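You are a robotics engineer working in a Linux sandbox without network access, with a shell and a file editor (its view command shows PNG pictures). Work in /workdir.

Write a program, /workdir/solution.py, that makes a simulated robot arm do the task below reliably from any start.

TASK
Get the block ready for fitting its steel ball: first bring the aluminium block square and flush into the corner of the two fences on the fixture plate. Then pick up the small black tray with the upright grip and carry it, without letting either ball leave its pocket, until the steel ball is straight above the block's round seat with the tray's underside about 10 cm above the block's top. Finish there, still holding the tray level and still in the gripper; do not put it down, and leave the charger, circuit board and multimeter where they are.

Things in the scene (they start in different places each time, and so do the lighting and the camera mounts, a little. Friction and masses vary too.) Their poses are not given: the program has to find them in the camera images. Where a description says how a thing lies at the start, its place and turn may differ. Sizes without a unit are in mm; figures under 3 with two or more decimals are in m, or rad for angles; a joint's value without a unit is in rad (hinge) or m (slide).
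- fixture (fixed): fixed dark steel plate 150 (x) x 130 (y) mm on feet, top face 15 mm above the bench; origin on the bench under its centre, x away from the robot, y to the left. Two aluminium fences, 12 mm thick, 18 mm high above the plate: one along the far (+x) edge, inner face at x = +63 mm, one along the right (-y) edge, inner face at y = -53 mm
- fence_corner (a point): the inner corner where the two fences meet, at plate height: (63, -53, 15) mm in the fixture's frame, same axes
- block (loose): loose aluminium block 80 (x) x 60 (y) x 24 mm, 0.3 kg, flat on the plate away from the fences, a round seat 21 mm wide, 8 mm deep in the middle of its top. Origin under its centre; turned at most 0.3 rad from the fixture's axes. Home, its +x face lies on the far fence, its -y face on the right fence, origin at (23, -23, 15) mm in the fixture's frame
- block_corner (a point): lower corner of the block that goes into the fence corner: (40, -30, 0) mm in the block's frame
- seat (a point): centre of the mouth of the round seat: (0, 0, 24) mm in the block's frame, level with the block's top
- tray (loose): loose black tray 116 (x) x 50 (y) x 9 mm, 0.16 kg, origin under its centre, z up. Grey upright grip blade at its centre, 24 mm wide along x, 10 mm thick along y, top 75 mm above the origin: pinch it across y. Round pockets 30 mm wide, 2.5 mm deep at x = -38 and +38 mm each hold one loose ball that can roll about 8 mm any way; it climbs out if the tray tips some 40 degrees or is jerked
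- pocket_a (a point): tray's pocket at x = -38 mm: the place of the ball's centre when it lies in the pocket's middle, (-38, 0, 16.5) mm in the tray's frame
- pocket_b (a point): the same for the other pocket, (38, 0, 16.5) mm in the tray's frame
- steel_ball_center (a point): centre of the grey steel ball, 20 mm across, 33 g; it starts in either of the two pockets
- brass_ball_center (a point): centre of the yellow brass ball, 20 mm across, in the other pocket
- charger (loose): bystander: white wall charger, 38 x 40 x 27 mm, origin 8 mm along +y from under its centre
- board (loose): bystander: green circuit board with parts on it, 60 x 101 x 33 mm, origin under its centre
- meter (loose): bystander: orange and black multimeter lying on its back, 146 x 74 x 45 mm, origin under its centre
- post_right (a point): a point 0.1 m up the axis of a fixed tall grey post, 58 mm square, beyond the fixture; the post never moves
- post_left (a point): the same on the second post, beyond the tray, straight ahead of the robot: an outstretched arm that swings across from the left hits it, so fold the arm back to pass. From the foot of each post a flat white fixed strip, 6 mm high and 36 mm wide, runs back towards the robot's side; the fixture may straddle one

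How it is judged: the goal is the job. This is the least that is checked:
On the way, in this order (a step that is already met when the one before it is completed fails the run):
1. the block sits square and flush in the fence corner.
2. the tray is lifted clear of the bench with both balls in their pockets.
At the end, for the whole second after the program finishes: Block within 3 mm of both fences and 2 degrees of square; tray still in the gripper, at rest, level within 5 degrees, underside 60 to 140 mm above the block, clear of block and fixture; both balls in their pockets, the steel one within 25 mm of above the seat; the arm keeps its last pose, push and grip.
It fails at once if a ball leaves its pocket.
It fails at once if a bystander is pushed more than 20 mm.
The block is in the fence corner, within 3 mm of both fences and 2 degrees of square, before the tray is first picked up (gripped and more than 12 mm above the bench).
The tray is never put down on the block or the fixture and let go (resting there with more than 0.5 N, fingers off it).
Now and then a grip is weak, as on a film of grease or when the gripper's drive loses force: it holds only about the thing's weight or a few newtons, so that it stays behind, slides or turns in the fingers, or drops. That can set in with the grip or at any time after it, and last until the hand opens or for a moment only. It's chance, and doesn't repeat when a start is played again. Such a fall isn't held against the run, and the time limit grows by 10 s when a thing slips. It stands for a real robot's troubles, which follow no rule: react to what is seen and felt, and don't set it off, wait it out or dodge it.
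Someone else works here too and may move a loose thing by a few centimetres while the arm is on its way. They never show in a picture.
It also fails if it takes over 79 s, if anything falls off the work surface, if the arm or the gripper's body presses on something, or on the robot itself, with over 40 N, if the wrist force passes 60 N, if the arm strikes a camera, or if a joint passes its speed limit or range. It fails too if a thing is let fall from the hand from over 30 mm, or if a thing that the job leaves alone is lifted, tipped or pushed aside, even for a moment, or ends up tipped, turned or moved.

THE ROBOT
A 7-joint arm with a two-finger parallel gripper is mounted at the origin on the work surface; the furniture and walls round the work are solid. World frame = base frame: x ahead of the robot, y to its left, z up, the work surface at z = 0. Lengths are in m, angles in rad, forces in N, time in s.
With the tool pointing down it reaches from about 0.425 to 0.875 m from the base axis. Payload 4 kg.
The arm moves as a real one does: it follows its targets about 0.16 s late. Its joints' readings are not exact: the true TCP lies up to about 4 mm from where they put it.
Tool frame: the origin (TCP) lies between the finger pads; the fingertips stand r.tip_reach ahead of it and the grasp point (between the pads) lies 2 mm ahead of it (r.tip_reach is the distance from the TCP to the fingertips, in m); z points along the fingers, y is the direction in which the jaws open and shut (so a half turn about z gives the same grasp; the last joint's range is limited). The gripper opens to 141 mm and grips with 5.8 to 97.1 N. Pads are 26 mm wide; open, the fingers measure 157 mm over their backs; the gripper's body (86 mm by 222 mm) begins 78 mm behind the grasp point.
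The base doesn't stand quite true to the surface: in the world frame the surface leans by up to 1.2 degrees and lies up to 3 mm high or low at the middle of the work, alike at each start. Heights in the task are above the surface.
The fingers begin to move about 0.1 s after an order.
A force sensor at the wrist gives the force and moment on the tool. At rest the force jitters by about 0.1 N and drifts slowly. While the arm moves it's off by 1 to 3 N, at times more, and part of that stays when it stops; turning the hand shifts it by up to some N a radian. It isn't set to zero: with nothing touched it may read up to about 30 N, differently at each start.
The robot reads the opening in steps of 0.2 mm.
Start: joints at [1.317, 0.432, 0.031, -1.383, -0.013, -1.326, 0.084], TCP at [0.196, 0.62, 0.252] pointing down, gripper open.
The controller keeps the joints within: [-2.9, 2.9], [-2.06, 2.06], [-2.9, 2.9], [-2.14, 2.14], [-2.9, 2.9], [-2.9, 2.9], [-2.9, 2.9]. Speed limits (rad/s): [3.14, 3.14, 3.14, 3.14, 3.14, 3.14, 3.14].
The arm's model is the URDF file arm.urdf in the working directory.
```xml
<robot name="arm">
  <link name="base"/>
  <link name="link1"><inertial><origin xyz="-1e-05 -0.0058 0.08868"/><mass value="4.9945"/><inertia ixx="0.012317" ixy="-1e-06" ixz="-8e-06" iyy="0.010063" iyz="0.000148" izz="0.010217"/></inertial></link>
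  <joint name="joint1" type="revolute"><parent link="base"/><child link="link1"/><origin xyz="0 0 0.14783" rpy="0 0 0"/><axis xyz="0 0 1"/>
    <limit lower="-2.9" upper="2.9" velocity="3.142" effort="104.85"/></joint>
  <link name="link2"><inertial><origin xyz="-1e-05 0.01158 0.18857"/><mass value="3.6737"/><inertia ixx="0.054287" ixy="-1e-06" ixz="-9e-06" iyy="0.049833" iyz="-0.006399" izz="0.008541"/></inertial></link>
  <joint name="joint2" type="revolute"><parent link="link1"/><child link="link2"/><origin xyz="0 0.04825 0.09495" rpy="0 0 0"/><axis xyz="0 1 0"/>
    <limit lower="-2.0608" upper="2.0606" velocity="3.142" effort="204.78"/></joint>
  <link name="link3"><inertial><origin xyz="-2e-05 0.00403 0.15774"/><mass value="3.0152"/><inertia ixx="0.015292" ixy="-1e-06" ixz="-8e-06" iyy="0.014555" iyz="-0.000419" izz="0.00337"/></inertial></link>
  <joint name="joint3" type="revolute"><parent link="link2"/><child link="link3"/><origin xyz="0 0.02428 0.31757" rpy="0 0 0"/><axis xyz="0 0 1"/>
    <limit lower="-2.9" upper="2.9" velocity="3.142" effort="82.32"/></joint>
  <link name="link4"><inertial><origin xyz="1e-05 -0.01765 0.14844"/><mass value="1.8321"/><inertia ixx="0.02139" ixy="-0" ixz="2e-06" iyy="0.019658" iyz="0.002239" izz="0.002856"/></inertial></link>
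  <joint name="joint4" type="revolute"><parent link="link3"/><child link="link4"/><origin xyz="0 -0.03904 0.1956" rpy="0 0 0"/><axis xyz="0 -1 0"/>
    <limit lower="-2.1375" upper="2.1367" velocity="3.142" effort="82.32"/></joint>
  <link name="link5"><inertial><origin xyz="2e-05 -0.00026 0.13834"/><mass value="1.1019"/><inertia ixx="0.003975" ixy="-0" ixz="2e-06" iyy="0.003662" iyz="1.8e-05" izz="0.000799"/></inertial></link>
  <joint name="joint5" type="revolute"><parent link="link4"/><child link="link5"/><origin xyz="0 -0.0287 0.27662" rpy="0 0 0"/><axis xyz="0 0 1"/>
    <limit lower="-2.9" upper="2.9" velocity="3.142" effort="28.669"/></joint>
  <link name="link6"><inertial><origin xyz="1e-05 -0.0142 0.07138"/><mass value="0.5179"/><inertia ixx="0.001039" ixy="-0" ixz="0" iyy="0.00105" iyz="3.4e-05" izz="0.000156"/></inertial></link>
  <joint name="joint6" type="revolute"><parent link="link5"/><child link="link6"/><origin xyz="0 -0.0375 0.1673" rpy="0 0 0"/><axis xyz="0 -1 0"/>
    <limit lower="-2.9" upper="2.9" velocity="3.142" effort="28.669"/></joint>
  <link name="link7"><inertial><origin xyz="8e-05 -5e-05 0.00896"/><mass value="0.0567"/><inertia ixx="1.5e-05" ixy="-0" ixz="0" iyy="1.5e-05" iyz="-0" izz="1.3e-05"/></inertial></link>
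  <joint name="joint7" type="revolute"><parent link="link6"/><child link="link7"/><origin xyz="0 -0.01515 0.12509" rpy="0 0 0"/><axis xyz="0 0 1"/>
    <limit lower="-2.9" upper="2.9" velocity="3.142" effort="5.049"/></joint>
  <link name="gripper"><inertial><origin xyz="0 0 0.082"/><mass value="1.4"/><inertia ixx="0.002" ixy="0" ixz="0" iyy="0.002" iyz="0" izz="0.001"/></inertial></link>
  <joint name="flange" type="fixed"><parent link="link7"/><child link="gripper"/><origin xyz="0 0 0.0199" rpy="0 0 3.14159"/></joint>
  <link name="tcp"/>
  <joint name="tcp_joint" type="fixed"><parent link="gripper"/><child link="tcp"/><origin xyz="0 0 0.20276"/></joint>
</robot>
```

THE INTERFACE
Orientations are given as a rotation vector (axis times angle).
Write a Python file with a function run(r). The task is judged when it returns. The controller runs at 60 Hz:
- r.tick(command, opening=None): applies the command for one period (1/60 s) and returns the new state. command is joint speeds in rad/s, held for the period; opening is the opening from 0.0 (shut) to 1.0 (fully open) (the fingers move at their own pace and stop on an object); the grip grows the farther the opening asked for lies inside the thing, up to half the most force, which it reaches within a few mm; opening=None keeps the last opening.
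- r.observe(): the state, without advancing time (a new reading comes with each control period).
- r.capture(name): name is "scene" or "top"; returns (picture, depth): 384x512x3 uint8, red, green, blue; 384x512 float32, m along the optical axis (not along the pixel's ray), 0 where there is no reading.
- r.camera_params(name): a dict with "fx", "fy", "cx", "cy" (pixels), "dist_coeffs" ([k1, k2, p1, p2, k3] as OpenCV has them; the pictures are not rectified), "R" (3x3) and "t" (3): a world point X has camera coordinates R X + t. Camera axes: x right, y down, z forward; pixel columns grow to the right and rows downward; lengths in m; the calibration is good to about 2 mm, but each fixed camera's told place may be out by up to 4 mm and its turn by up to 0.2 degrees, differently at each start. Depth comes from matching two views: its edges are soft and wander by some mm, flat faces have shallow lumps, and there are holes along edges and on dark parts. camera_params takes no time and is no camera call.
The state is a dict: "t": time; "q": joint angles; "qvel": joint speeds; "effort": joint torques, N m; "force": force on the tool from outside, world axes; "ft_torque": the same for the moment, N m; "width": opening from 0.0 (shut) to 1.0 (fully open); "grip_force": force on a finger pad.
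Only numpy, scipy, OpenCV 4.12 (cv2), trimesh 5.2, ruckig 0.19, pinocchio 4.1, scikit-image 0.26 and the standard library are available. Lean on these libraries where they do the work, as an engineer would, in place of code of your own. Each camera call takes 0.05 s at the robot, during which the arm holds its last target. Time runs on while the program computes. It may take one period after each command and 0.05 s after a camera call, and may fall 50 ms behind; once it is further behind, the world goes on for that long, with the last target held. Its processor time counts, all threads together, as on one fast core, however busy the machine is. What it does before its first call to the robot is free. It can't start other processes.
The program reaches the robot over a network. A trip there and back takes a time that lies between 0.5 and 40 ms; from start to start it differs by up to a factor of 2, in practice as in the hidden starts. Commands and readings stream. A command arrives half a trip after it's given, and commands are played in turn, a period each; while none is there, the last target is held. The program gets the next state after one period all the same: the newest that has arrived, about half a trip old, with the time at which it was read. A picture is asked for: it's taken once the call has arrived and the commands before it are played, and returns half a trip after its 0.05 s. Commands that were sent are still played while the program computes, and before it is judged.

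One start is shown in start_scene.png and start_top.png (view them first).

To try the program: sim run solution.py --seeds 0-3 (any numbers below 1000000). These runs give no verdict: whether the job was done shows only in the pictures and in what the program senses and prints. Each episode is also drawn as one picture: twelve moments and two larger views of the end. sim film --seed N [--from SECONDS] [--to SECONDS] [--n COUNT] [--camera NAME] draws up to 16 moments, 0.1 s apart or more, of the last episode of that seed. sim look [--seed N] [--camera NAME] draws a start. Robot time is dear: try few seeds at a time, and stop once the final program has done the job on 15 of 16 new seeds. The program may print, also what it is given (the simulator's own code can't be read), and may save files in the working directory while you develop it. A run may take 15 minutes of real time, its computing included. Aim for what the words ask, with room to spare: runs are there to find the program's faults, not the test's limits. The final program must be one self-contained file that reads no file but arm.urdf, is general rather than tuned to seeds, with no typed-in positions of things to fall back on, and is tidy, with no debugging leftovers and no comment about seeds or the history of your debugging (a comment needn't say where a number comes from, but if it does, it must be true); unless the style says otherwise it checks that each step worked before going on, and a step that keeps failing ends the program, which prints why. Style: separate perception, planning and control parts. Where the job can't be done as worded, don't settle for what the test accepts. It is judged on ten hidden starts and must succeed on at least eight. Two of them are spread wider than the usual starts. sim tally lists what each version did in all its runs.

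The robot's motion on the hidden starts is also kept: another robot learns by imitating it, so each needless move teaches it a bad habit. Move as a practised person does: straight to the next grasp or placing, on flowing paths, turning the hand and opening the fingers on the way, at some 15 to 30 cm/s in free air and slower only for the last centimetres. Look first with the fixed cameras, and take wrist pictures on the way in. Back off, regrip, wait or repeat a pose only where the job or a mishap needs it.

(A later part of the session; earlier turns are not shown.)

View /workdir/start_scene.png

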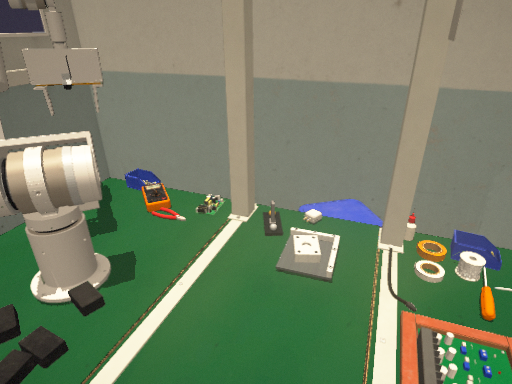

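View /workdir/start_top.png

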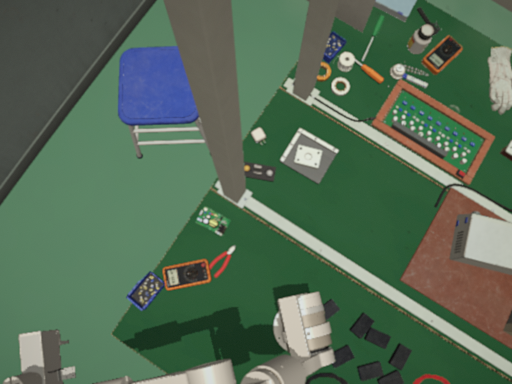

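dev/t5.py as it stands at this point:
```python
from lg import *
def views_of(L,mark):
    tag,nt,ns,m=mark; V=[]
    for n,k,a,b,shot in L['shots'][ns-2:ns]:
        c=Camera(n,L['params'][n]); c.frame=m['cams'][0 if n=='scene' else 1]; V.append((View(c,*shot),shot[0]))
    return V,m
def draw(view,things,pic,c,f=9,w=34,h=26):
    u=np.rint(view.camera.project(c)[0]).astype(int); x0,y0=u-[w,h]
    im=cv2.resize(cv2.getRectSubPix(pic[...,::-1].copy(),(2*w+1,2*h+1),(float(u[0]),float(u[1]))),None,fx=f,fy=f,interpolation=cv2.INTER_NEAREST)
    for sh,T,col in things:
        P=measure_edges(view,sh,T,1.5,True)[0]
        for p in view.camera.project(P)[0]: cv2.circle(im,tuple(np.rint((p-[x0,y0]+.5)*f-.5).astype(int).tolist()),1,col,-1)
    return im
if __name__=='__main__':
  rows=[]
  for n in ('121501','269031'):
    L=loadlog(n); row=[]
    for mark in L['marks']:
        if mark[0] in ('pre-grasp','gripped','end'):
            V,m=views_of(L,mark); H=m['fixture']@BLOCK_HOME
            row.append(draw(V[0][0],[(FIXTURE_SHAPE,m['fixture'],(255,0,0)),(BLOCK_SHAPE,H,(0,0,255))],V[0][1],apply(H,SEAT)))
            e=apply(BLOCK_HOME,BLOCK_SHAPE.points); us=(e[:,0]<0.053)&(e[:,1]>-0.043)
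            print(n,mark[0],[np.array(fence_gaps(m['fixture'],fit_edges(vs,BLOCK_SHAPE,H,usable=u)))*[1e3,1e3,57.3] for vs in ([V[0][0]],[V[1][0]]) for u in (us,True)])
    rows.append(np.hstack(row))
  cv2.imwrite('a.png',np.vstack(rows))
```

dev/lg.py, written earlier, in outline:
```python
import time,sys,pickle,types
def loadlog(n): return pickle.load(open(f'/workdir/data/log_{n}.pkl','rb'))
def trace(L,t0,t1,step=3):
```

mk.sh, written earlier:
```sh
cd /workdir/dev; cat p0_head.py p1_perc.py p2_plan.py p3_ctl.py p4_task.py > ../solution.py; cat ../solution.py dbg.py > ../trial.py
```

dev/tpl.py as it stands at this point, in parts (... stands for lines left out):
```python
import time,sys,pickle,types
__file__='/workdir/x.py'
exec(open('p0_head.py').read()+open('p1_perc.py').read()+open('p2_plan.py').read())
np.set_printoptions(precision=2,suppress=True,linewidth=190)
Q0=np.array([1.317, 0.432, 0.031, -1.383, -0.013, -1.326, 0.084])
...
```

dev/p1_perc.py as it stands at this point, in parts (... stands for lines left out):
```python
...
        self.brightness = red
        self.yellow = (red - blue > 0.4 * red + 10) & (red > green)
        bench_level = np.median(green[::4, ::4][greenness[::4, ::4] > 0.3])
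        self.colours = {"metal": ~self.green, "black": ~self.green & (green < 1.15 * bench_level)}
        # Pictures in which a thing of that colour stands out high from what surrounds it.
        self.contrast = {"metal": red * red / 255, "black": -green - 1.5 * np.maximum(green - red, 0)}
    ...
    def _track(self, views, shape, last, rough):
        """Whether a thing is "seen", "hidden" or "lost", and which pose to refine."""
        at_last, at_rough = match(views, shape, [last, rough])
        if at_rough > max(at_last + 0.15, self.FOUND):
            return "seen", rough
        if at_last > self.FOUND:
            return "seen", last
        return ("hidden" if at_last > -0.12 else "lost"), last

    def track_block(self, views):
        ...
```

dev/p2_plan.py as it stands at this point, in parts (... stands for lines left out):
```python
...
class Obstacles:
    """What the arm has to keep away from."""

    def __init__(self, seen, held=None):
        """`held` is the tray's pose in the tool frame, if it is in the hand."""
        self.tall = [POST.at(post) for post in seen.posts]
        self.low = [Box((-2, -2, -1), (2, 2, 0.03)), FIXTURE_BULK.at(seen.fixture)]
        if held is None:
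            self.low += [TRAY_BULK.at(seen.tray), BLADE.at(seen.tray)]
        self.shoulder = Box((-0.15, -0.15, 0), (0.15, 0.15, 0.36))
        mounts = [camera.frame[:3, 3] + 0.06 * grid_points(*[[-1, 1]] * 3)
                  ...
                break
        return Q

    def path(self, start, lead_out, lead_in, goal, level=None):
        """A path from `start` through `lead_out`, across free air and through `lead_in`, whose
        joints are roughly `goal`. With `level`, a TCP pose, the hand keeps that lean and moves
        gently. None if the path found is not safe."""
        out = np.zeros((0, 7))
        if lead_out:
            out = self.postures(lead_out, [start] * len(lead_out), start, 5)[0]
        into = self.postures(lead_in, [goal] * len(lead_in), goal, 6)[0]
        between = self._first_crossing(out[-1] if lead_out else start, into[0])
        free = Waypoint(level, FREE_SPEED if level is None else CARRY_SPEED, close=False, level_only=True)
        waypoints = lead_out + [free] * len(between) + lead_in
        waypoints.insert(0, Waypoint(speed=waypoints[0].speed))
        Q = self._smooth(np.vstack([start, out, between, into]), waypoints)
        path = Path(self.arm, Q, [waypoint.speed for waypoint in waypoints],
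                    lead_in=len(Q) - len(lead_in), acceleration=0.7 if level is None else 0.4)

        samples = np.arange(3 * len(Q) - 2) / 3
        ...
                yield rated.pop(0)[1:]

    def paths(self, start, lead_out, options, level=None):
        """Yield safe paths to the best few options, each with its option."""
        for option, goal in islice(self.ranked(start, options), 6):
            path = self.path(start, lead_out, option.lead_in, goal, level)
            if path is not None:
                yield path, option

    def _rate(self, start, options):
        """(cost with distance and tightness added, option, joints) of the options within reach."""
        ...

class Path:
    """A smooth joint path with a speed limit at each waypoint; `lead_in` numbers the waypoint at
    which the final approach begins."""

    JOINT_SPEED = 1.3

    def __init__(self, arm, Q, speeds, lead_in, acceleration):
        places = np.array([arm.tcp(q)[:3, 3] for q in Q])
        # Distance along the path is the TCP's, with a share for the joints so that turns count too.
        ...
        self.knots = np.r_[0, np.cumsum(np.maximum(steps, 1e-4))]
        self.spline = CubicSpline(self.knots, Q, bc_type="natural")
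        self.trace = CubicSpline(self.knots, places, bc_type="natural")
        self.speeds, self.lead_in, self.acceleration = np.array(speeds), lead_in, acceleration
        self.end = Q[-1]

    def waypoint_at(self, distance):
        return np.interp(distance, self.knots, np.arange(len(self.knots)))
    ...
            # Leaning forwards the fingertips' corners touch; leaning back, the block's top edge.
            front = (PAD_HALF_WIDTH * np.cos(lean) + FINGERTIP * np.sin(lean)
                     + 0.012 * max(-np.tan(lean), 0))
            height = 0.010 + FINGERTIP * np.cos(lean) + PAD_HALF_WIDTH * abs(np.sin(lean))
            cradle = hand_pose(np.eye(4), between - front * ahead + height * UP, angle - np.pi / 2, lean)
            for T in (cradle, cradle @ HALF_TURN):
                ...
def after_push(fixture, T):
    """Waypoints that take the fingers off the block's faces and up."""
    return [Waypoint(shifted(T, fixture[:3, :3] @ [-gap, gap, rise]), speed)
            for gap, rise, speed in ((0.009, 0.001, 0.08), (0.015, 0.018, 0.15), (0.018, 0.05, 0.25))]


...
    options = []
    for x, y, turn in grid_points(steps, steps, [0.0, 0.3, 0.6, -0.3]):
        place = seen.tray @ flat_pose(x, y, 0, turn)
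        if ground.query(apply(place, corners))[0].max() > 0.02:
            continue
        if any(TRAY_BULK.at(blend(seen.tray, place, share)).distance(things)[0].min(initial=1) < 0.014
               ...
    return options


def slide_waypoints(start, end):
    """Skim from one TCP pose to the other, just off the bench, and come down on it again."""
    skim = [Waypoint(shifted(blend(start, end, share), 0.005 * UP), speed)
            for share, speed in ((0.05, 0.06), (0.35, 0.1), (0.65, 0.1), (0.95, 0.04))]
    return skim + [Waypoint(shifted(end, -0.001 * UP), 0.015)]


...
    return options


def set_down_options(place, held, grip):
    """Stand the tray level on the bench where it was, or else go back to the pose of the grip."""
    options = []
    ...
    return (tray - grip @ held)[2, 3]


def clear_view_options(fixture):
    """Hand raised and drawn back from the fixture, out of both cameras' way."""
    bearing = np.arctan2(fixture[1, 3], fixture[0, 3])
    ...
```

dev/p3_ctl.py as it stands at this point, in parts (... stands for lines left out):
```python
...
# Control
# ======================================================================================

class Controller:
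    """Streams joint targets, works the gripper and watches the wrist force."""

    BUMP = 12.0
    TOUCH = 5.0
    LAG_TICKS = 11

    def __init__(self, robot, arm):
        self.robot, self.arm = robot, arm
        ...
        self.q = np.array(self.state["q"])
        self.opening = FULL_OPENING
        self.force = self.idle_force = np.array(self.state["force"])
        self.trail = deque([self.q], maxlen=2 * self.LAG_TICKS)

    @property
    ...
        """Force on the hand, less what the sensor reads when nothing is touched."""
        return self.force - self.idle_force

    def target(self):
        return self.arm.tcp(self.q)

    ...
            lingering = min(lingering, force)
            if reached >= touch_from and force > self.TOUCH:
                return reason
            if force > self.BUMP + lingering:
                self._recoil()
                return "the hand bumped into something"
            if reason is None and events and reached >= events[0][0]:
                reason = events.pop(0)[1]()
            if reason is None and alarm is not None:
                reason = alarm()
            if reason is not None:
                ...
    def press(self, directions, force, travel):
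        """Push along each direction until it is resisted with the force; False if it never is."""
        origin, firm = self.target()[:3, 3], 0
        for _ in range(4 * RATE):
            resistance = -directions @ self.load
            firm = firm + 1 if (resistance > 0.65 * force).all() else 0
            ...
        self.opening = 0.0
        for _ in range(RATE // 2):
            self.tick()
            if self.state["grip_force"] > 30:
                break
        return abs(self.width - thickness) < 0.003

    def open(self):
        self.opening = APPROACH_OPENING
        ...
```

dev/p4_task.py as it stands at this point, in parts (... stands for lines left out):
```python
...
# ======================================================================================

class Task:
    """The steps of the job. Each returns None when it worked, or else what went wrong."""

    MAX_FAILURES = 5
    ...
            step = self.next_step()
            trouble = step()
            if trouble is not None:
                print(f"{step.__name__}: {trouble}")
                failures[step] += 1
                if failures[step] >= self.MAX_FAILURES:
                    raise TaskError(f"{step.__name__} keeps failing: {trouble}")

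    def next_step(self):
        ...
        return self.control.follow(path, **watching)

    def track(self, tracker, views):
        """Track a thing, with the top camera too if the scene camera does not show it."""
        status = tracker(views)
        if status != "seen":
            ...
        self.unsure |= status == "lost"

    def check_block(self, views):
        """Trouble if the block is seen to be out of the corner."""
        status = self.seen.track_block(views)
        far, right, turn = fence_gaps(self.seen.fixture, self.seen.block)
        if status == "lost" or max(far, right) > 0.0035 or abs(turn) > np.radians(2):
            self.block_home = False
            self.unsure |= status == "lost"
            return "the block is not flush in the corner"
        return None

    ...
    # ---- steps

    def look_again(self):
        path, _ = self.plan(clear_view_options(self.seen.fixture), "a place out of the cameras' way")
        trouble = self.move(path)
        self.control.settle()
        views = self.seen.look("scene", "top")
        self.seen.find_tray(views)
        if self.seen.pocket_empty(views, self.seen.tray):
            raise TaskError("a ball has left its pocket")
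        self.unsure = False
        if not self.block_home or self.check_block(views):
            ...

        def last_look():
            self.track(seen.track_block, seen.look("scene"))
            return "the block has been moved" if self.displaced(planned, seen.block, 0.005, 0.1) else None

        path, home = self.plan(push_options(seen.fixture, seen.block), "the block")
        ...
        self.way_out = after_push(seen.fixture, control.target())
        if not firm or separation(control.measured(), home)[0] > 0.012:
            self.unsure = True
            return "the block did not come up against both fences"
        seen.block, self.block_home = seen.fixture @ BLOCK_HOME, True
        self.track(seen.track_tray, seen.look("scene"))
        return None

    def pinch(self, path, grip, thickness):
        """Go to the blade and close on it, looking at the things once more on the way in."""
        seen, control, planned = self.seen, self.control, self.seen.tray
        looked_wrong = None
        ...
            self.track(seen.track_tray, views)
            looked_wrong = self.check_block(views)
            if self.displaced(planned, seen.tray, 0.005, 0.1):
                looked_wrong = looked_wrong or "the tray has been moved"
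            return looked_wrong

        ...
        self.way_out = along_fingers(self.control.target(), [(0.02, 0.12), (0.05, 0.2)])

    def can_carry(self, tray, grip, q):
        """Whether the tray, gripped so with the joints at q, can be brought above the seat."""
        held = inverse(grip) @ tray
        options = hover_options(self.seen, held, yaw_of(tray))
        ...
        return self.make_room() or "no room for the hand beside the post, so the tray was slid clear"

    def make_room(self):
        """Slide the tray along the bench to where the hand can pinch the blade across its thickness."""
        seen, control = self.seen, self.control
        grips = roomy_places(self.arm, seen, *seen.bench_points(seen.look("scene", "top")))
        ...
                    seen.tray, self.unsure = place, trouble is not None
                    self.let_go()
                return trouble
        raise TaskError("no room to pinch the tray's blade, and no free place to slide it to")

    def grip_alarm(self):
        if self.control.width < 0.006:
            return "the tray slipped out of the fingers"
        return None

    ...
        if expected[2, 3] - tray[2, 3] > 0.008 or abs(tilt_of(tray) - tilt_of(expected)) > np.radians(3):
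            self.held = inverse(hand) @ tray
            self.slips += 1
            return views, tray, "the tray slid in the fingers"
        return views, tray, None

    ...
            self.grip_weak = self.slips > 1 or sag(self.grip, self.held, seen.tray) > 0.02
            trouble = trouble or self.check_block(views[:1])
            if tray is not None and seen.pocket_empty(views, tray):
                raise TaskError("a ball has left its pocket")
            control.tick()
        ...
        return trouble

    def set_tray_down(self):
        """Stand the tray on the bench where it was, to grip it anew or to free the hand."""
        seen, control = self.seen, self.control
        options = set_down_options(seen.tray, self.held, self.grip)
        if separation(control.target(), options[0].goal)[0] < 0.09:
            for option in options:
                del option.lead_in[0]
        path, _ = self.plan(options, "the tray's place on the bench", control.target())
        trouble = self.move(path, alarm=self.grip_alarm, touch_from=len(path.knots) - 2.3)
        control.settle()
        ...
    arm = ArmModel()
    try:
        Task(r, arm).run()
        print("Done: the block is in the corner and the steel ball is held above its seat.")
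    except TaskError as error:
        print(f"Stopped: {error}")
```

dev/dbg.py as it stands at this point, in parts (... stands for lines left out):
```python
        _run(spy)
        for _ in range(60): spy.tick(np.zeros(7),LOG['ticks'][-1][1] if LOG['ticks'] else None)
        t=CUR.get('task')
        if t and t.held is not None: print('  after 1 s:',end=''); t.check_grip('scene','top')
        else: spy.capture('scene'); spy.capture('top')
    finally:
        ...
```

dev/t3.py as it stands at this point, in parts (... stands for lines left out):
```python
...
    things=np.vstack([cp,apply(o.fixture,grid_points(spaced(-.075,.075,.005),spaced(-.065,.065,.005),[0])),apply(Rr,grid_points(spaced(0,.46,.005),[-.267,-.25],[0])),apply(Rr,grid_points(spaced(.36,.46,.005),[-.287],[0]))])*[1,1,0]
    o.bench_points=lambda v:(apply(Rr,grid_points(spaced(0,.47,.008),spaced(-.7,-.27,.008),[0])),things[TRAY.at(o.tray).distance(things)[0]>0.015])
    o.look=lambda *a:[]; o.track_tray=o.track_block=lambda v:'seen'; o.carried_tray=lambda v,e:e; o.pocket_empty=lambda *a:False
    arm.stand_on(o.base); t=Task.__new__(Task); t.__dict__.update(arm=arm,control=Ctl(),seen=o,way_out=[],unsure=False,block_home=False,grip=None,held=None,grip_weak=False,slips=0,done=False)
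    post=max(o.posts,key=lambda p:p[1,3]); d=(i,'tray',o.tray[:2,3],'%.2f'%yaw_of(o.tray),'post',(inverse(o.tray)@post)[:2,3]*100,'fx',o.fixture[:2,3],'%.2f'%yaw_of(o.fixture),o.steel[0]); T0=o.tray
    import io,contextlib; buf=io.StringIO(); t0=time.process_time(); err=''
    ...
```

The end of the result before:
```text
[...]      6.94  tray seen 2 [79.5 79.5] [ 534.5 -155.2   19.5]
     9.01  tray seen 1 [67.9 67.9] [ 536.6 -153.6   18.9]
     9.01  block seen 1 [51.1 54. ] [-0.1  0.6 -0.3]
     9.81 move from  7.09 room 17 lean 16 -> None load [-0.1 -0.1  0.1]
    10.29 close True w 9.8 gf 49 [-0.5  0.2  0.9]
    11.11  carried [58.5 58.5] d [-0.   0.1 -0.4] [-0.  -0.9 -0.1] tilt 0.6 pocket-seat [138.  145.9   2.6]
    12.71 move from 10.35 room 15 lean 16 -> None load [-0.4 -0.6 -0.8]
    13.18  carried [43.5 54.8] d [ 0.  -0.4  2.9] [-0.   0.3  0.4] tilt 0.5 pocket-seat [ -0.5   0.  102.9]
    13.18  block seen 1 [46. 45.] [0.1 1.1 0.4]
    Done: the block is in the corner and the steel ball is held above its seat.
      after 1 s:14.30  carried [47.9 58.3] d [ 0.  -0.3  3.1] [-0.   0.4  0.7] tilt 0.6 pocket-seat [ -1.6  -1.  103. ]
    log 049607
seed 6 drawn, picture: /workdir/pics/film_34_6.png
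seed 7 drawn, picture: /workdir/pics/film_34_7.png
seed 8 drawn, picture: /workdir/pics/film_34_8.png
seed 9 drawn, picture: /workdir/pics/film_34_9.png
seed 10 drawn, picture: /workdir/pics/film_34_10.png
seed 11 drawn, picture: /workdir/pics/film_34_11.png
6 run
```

```bash
cd /workdir/dev; cat > t9.py <<'E'
from t5 import *
rows=[]
for n in sys.argv[1:]:
  L=loadlog(n); row=[]
  for tag,nt,ns,m in L['marks']:
    if tag!='carried': continue
    T=m['got'] if m['got'] is not None else m['expected']
    nm,k,a,b,shot=L['shots'][ns-m['n']]; c=Camera(nm,L['params'][nm]); c.frame=m['cams'][0]; v=View(c,*shot)
    P=apply(T,TRAY_SHAPE.face); idx,dep,_=v.locate(P); be=(v.depth[idx]-dep)*1e3
    print(n,'colour ok %.2f'%v.colours['black'][idx].mean(),'green %.2f'%v.green[idx].mean(),'holes %.2f'%(v.depth[idx]==0).mean(),'beyond',np.percentile(be[v.depth[idx]>0],[5,25,50,75,95]),'rgb',np.median(shot[0][idx],0),shot[0][idx].std(0),'ring',np.maximum(v.evidence(apply(T,TRAY_SHAPE.ring),'black'),0).mean())
    im=draw(v,[(TRAY_SHAPE,T,(0,0,255))],shot[0],T[:3,3]+[0,0,.02],f=6,w=30,h=28)
    d=cv2.applyColorMap((np.clip((shot[1]-dep.mean())/0.2+.5,0,1)*255).astype(np.uint8),cv2.COLORMAP_TURBO); d[shot[1]==0]=0
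    row+= [im,draw(v,[],d[...,::-1],T[:3,3]+[0,0,.02],f=6,w=30,h=28)]
  rows.append(np.hstack(row[:6]))
cv2.imwrite('a.png',np.vstack(rows))
E
python t9.py 180935 262422 283456 049607
```

View /workdir/dev/a.png

```text
180935 colour ok 0.86 green 0.01 holes 0.01 beyond [-34.8 -14.3   1.1   3.7  10.6] rgb [54.  53.5 51. ] [50.1 43.4 42.1] ring 0.00625
180935 colour ok 0.94 green 0.00 holes 0.03 beyond [-39.1 -11.8   1.    3.1   5.1] rgb [53. 53. 54.] [33.8 28.5 26.9] ring 0.09375
180935 colour ok 0.84 green 0.07 holes 0.04 beyond [-44.4 -12.1  -0.3   3.    7. ] rgb [53.5 55.  56. ] [36.9 31.9 30.3] ring 0.2625
262422 colour ok 0.86 green 0.00 holes 0.01 beyond [-47.2 -17.9   2.8   5.1   7.1] rgb [54. 55. 47.] [50.2 40.7 26.2] ring 0.025
262422 colour ok 0.94 green 0.00 holes 0.07 beyond [-56.3  -3.4   0.4   2.2   4.2] rgb [54. 52. 49.] [29.8 26.7 25.1] ring 0.11875
262422 colour ok 0.92 green 0.00 holes 0.09 beyond [-55.5  -2.7   1.5   3.5   6.8] rgb [54.  52.  48.5] [42.9 34.9 24.2] ring 0.14375
283456 colour ok 0.97 green 0.01 holes 0.06 beyond [-50.2  -9.6   0.7   4.2  10.4] rgb [54.5 51.5 46. ] [29.1 23.2 19.6] ring 0.06875
283456 colour ok 0.89 green 0.01 holes 0.13 beyond [-198.1  -15.4    2.4    4.2    5.6] rgb [55.  53.5 48. ] [41.6 36.8 33.4] ring 0.225
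283456 colour ok 0.89 green 0.01 holes 0.09 beyond [-144.3  -17.5    2.2    4.     6.5] rgb [54.5 52.  47. ] [41.  34.9 31.2] ring 0.09375
049607 colour ok 0.85 green 0.00 holes 0.06 beyond [-64.3  -9.9   3.3   6.    8.3] rgb [49. 47. 46.] [39.5 35.5 32.6] ring 0.08125
049607 colour ok 0.84 green 0.00 holes 0.06 beyond [-65.  -13.5   1.9   4.5   7.3] rgb [50.  48.  46.5] [41.8 35.8 31.3] ring 0.13125
049607 colour ok 0.81 green 0.00 holes 0.08 beyond [-66.8 -13.5   3.3   5.4   7.3] rgb [50. 47. 46.] [44.6 36.9 30.3] ring 0.15
```

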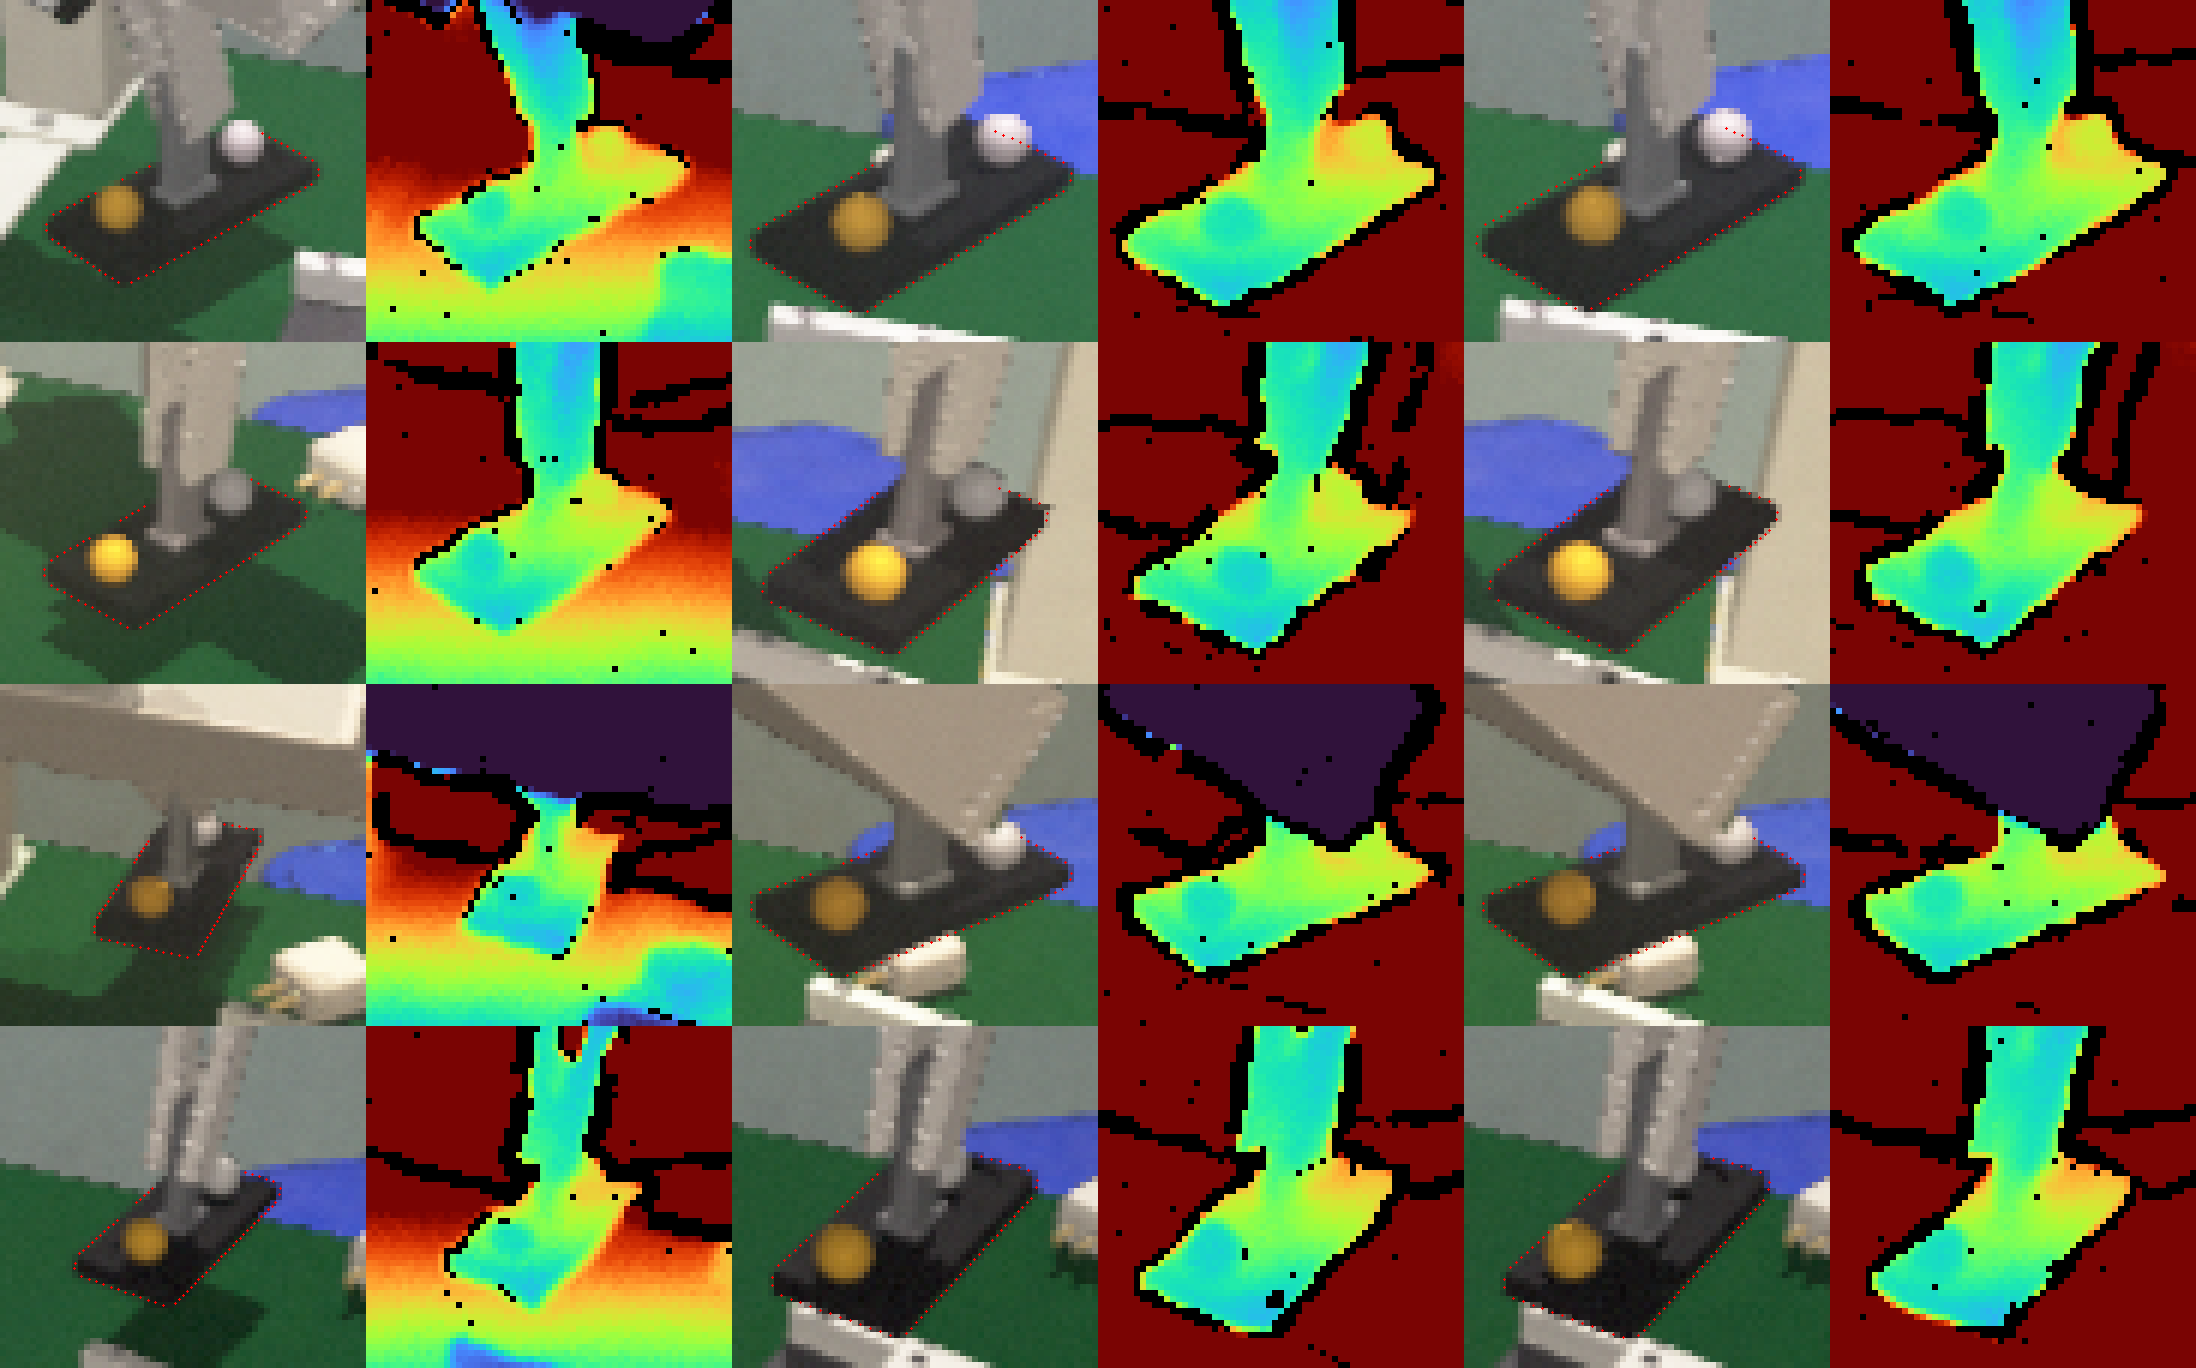

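```bash
cd /workdir/dev; python - <<'E'
def sub(f,pairs):
    s=open(f).read()
    for a,b in pairs:
        assert a in s,(f,a)
        s=s.replace(a,b)
    open(f,'w').write(s)
sub('p1_perc.py',[
('''        self.colours = {"metal": ~self.green, "black": ~self.green & (green < 1.15 * bench_level)}''',
'''        black = ~self.green & (green < 1.15 * bench_level) & (blue < red + 30)
        self.colours = {"metal": ~self.green, "black": black}'''),
('''        if at_rough > max(at_last + 0.15, self.FOUND):
            return "seen", rough
        if at_last > self.FOUND:
            return "seen", last
''','''        if max(at_last, at_rough) > self.FOUND:
            return "seen", rough if at_rough > at_last + 0.15 else last
'''),
])
sub('p2_plan.py',[
("height = 0.010 + FINGERTIP","height = 0.012 + FINGERTIP"),
("((0.009, 0.001, 0.08), (0.015, 0.018, 0.15), (0.018, 0.05, 0.25))","((0.004, 0.001, 0.1), (0.010, 0.018, 0.17), (0.014, 0.05, 0.25))"),
("shifted(end, -0.001 * UP)","shifted(end, -0.002 * UP)"),
("        if ground.query(","        if np.allclose(place, seen.tray) or ground.query("),
("lead_in=len(Q) - len(lead_in), acceleration=0.7 if level is None else 0.4)","lead_in=len(Q) - len(lead_in), gentle=level is not None)"),
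("speeds, lead_in, acceleration):","speeds, lead_in, gentle):"),
("        self.speeds, self.lead_in, self.acceleration = np.array(speeds), lead_in, acceleration\n","        self.speeds, self.lead_in, self.gentle = np.array(speeds), lead_in, gentle\n        self.acceleration = 0.4 if gentle else 0.7\n"),
('''    which the final approach begins."""''','''    which the final approach begins, and a `gentle` path spares the balls any jerk."""'''),
])
sub('p3_ctl.py',[
("maxlen=2 * self.LAG_TICKS","maxlen=self.LAG_TICKS + 5"),
("[::-4]","[::-3]"),
('''            if force > self.BUMP + lingering:
                self._recoil()
                return "the hand bumped into something"
''','''            if force > self.BUMP + lingering:
                reason = "the hand bumped into something"
                if not path.gentle or force > 2 * self.BUMP:
                    self._recoil()
                    break
'''),
("range(4 * RATE)","range(6 * RATE)"),
("    TOUCH = 5.0\n","    TOUCH = 5.0\n    FIRM_GRIP = 20.0\n"),
('''            if self.state["grip_force"] > 30:
                break
        return abs(self.width - thickness) < 0.003
''','''            if self.grip_firm:
                break
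        return abs(self.width - thickness) < 0.003
'''),
('''    def target(self):''','''    @property
    def grip_firm(self):
        return self.state["grip_force"] > self.FIRM_GRIP

    def target(self):'''),
])
E
cat > p4_task.py <<'E'
# ======================================================================================
# Task
# ======================================================================================

class Task:
    """The steps of the job. Each returns None when it worked, or else what went wrong."""

    MAX_FAILURES = 5
    PRESS_FORCE = 10.0

    def __init__(self, robot, arm):
        self.arm = arm
        self.control = Controller(robot, arm)
        self.seen = Perception(robot)
        arm.stand_on(self.seen.base)
        self.seen.survey(lambda points: arm.covers(self.control.q, points))
        self.way_out = []        # waypoints that take the hand clear of where it is
        self.unsure = False      # the things have to be found anew
        self.block_home = False
        self.cramped = False     # the hand has no room to pinch the blade where the tray stands
        self.grip = None         # TCP pose at which the tray was gripped
        self.held = None         # the tray's pose in the tool frame while it is gripped
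        self.slipped = False     # the tray has moved in this grip
        self.regrip = False      # this grip is not to be trusted any further
        self.done = False

    def run(self):
        failures = Counter()
        while not self.done:
            step = self.next_step()
            trouble = step()
            if trouble is not None:
                print(f"{step.__name__}: {trouble}")
                failures[step] += 1
                if failures[step] >= self.MAX_FAILURES:
                    raise TaskError(f"{step.__name__} keeps failing: {trouble}")

    def next_step(self):
        if self.held is not None:
            return self.carry_tray if self.block_home and not self.regrip else self.set_tray_down
        if self.unsure:
            return self.look_again
        if not self.block_home:
            return self.push_block
        return self.make_room if self.cramped else self.take_tray

    # ---- Steps

    def push_block(self):
        """Slide the block home and press it until both fences push back."""
        seen, control, planned = self.seen, self.control, self.seen.block

        def last_look():
            self.track(seen.track_block, seen.look("scene"))
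            return "the block has been moved" if self.displaced(planned, seen.block) else None

        path = self.plan(push_options(seen.fixture, seen.block), "the block")
        control.set_opening(APPROACH_OPENING)
        trouble = self.move(path, events=[(path.lead_in + 0.3, last_look)], touch_from=path.lead_in + 3)
        if trouble == BUMPED:
            self.way_out, self.unsure = along_fingers(control.target(), [(0.04, 0.15)]), True
        if trouble is not None:
            return trouble
        firm = control.press((seen.fixture[:3, :2] * [1, -1]).T, self.PRESS_FORCE, travel=0.08)
        self.way_out = after_push(seen.fixture, control.measured())
        if not firm or separation(control.measured(), path.goal)[0] > 0.012:
            self.unsure = True
            return "the block did not come up against both fences"
        seen.block, self.block_home = seen.fixture @ BLOCK_HOME, True
        self.track(seen.track_tray, seen.look("scene"))
        return None

    def take_tray(self):
        """Pinch the blade across its thickness, in a way that can also reach above the seat."""
        tray = self.seen.tray
        for path in self.paths(carrying_grips(tray)):
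            if self.can_carry(tray, path.goal, path.end):
                return self.pinch(path, thickness=2 * BLADE.high[1])
        self.cramped = True
        return "the hand has no room where the tray stands"

    def make_room(self):
        """Slide the tray along the bench to where the hand can pinch the blade across its thickness."""
        seen, control = self.seen, self.control
        self.cramped = False
        grips = roomy_places(self.arm, seen, *seen.bench_points(seen.look("scene", "top")))
        grips = islice(Planner(self.arm, Obstacles(seen, tray=False)).ranked(control.q, grips), 40)
        places = list(islice((option.goal for option, q in grips
                              if self.can_carry(option.goal, option.lead_in[-1].pose, q)), 4))
        for path in self.paths(shifting_grips(seen.tray)):
            held = inverse(path.goal) @ seen.tray
            planner = Planner(self.arm, Obstacles(seen, held))
            for place in places:
                skim = slide_option(path.goal, place @ inverse(held))
                slide = planner.path(path.end, [], skim, path.end, level=path.goal)
                if slide is None:
                    continue
                trouble = self.pinch(path, thickness=2 * BLADE.high[0])
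                if trouble is None:
                    seen.tray = place
                    trouble = self.put_down(slide)
                return trouble
        raise TaskError("no room to pinch the tray's blade, and no free place to slide it to")

    def carry_tray(self):
        """Lift the tray and bring it above the seat, checking the grip after the lift and at the end."""
        seen, control = self.seen, self.control

        def lifted():
            self.regrip = self.inspect_tray("scene")[2]
            return "the tray slid in the fingers" if self.regrip else None

        def grip_fails():
            self.regrip = not control.grip_firm
            return "the grip has lost its force" if self.regrip else self.tray_lost()

        yaw = yaw_of(control.target() @ self.held)
        level = flat_pose(0, 0, 0, yaw) @ inverse(self.held)
        path = next(self.paths(hover_options(seen, self.held, yaw), level), None)
        if path is None:
            self.regrip = True
            return "no safe path to the place above the seat"
        events = [(len(self.way_out), lifted)] if self.way_out else []
        trouble = self.move(path, events=events, alarm=grip_fails) or self.check_finish() or grip_fails()
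        if self.tray_lost():
            trouble = self.tray_lost()
            control.open()
            self.held = None
            self.track(seen.track_tray, seen.look("scene"))
        self.done = trouble is None
        return trouble

    def set_tray_down(self):
        """Stand the tray on the bench where it was, to grip it anew or to free the hand."""
        hand = self.control.target()
        options = set_down_options(self.seen.tray, self.held, self.grip, hand)
        return self.put_down(self.plan(options, "the tray's place on the bench", level=hand))

    def look_again(self):
        """Draw the hand out of the cameras' way and find the block and the tray anew."""
        seen = self.seen
        trouble = self.move(self.plan(clear_view_options(seen.fixture), "a place out of the cameras' way"))
        self.control.settle()
        views = seen.look("scene", "top")
        seen.find_tray(views)
        if seen.pocket_empty(views, seen.tray):
            raise TaskError("a ball has left its pocket")
        if not self.block_home or self.check_block(views[:1]):
            seen.find_block(views)
        self.unsure = False
        return trouble

    # ---- Parts of steps

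    def paths(self, options, level=None):
        planner = Planner(self.arm, Obstacles(self.seen, self.held))
        return planner.paths(self.control.q, self.way_out, options, level)

    def plan(self, options, destination, level=None):
        for path in self.paths(options, level):
            return path
        raise TaskError(f"no safe path to {destination}")

    def can_carry(self, tray, grip, q):
        """Whether the tray, gripped so with the joints at q, can be brought above the seat."""
        held = inverse(grip) @ tray
        options = hover_options(self.seen, held, yaw_of(tray))
        planner = Planner(self.arm, Obstacles(self.seen, held))
        return any(planner.paths(q, lift_waypoints(grip), options, level=grip))

    def move(self, path, **watching):
        self.way_out = []
        return self.control.follow(path, **watching)

    def pinch(self, path, thickness):
        """Go to the blade and close on it, looking at the things once more on the way in."""
        seen, control, planned = self.seen, self.control, self.seen.tray

        def last_look():
            views = seen.look("scene")
            self.track(seen.track_tray, views)
            moved = "the tray has been moved" if self.displaced(planned, seen.tray) else None
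            return self.check_block(views) or moved

        control.set_opening(APPROACH_OPENING)
        trouble = self.move(path, events=[(path.lead_in + 0.1, last_look),
                                          (path.lead_in + 2, lambda: control.set_opening(thickness + 0.02))])
        if trouble not in (None, BUMPED):
            return trouble
        for _ in range(3):
            if trouble is not None or not control.close(thickness):
                break
            if control.grip_firm:
                seen.tray, self.grip, self.held = planned, path.goal, inverse(path.goal) @ planned
                self.slipped = self.regrip = False
                self.way_out = lift_waypoints(path.goal)
                return None
            control.open()
        self.let_go()
        self.unsure = True
        return trouble or "the fingers did not grip the blade"

    def put_down(self, path):
        """Follow a path that ends with the tray on the bench, and let go of it there."""
        trouble = self.move(path, alarm=self.tray_lost, touch_from=len(path.knots) - 2)
        self.control.settle()
        if trouble == BUMPED and self.control.measured()[2, 3] > path.goal[2, 3] + 0.04:
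            self.regrip = True
            return trouble
        self.let_go()
        self.unsure |= trouble is not None
        return trouble

    def let_go(self):
        self.control.open()
        self.held = None
        self.way_out = along_fingers(self.control.target(), [(0.02, 0.12), (0.05, 0.2)])

    # ---- Checks

    def track(self, tracker, views):
        """Track a thing, with the top camera too if the scene camera does not show it."""
        status = tracker(views)
        if status != "seen":
            status = tracker(views + self.seen.look("top"))
        self.unsure |= status == "lost"

    def displaced(self, planned, now):
        apart, turned = separation(planned, now)
        return self.unsure or apart > 0.005 or turned > 0.1

    def check_block(self, views, leeway=1.0):
        """Trouble if the block is seen to be out of the corner."""
        status = self.seen.track_block(views)
        far, right, turn = fence_gaps(self.seen.fixture, self.seen.block)
        if status == "lost" or max(far / 0.003, right / 0.003, abs(turn) / np.radians(2)) > leeway:
            self.block_home = False
            self.unsure |= status == "lost"
            return "the block is not flush in the corner"
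        return None

    def tray_lost(self):
        return "the tray slipped out of the fingers" if self.control.width < 0.006 else None

    def inspect_tray(self, *cameras):
        """The views, the pose of the tray in the hand (None if hidden) and whether it has slipped."""
        hand = self.control.measured()
        views = self.seen.look(*cameras)
        expected = hand @ self.held
        tray = self.seen.carried_tray(views, expected)
        slipped = tray is not None and (expected[2, 3] - tray[2, 3] > 0.007
                                        or abs(tilt_of(tray) - tilt_of(expected)) > np.radians(3))
        if slipped:
            self.held = inverse(hand) @ tray
        return views, tray, slipped

    def check_finish(self):
        """Trouble unless the tray hangs as planned over a block that is still in its corner."""
        self.control.settle()
        views, tray, slipped = self.inspect_tray("scene", "top")
        self.control.tick()
        if slipped:
            # A small single slip is made up for by the arm; anything more calls for a new grip.
            self.regrip = self.slipped or (self.seen.tray - self.grip @ self.held)[2, 3] > 0.02
            self.slipped = True
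            return "the tray slid in the fingers"
        if tray is not None and self.seen.pocket_empty(views, tray):
            raise TaskError("a ball has left its pocket")
        return self.check_block(views[:1], leeway=2.0)


def run(r):
    arm = ArmModel()
    try:
        Task(r, arm).run()
        print("Done: the block is in the corner and the steel ball is held above its seat.")
    except TaskError as error:
        print(f"Stopped: {error}")
E
python - <<'E'
def sub(f,pairs):
    s=open(f).read()
    for a,b in pairs:
        assert a in s,(f,a)
        s=s.replace(a,b)
    open(f,'w').write(s)
s=open('p2_plan.py').read()
a=s.index("def set_down_options"); b=s.index("def clear_view_options")
s=s[:a]+'''def set_down_options(place, held, grip, hand):
    """Stand the tray level at its place, or else as it hangs with the hand as it was at the grip."""
    options = []
    sag = (place - grip @ held)[2, 3]
    for cost, T in ((0.0, place @ inverse(held)), (1.0, shifted(grip, sag * UP))):
        stops = [(0.010, 0.04), (-0.004, 0.015)]
        if separation(hand, T)[0] > 0.1:
            stops.insert(0, (0.04, 0.15))
        options.append(Option(cost, [Waypoint(shifted(T, rise * UP), speed) for rise, speed in stops], T))
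    return options


'''+s[b:]
open('p2_plan.py','w').write(s)
sub('p2_plan.py',[
("def slide_waypoints","def slide_option"),
("    return skim + [Waypoint(shifted(end, -0.002 * UP), 0.015)]","    return Option(0.0, skim + [Waypoint(shifted(end, -0.002 * UP), 0.015)], end)"),
('''    def path(self, start, lead_out, lead_in, goal, level=None):
        """A path from `start` through `lead_out`, across free air and through `lead_in`, whose
        joints are roughly `goal`. With `level`, a TCP pose, the hand keeps that lean and moves
        gently. None if the path found is not safe."""
        out = np.zeros((0, 7))
''','''    def path(self, start, lead_out, option, arrival, level=None):
        """A path from `start` through `lead_out`, across free air and through the option's lead-in,
        where the joints are roughly `arrival`. With `level`, a TCP pose, the hand keeps that lean
        and moves gently. None if the path found is not safe."""
        lead_in, out = option.lead_in, np.zeros((0, 7))
'''),
("[goal] * len(lead_in), goal, 6)","[arrival] * len(lead_in), arrival, 6)"),
('''[waypoint.speed for waypoint in waypoints],
''','''[waypoint.speed for waypoint in waypoints], option.goal,
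'''),
("speeds, lead_in, gentle):","speeds, goal, lead_in, gentle):"),
("        self.end = Q[-1]\n","        self.goal, self.end = goal, Q[-1]\n"),
('''        """Yield safe paths to the best few options, each with its option."""
        for option, goal in islice(self.ranked(start, options), 6):
            path = self.path(start, lead_out, option.lead_in, goal, level)
            if path is not None:
                yield path, option
''','''        """Yield safe paths to the best few options."""
        for option, arrival in islice(self.ranked(start, options), 6):
            path = self.path(start, lead_out, option, arrival, level)
            if path is not None:
                yield path
'''),
('''    def __init__(self, seen, held=None):
        """`held` is the tray's pose in the tool frame, if it is in the hand."""''','''    def __init__(self, seen, held=None, tray=True):
        """`held` is the tray's pose in the tool frame if it is in the hand; `tray` False leaves it out."""'''),
("        if held is None:\n            self.low","        if tray and held is None:\n            self.low"),
])
sub('p3_ctl.py',[('class Controller:','BUMPED = "the hand bumped into something"\n\n\nclass Controller:'),('reason = "the hand bumped into something"','reason = BUMPED')])
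sub('dbg.py',[("t.check_grip(","t.inspect_tray(")])
sub('t3.py',[("grip_weak=False,slips=0","regrip=False,slipped=False,cramped=False")])
E
sh mk.sh; cat > t10.py <<'E'
from lg import *
rows=[]
for n in sys.argv[1:]:
    L=loadlog(n); arm=ArmModel(); arm.stand_on(L['marks'][0][3]['base'])
    t=np.array([s['t'] for c,o,s in L['ticks']]); P=np.array([arm.tcp(s['q'])[:3,3] for c,o,s in L['ticks']]); W=np.array([s['width'] for c,o,s in L['ticks']])
    k=np.r_[True,np.diff(t)>1e-4]; t,P,W=t[k],P[k],W[k]; v=np.linalg.norm(P[3:]-P[:-3],axis=1)/(t[3:]-t[:-3])
    im=np.full((330,1800,3),255,np.uint8)
    for y in (.1,.2,.3): cv2.line(im,(0,int(320-y*1000)),(1400,int(320-y*1000)),(200,200,200))
    for x in range(23): cv2.line(im,(x*62,0),(x*62,330),(230,230,230))
    pl=lambda x,y,c:cv2.polylines(im,[np.c_[x,y].astype(np.int32)],False,c,1,cv2.LINE_AA)
    pl(t[2:-1]*62,320-v*1000,(0,0,255)); pl(t*62,320-P[:,2]*1000,(255,0,0)); pl(t*62,320-W*141,(0,150,0))
    pl(1620-P[:,1]*330,280-P[:,0]*400,(0,0,0))
    for p in L['marks'][0][3]['posts']: cv2.circle(im,(int(1620-p[1,3]*330),int(280-p[0,3]*400)),11,(0,0,0),-1)
    rows.append(im)
cv2.imwrite('a.png',np.vstack(rows))
E
python t10.py 180935 260036 049607 292139; export OMP_NUM_THREADS=1 OPENBLAS_NUM_THREADS=1; for k in 5 6 7 8; do python t3.py $k 40 > o$k.txt 2>&1 & done; wait; grep -h -A1 -E "FAIL|fails|Error" o[5-8].txt
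```

View /workdir/dev/a.png

```text
fails 0 slid 3 40
--
fails 0 slid 1 40
--
fails 0 slid 4 40
--
fails 0 slid 3 40
```

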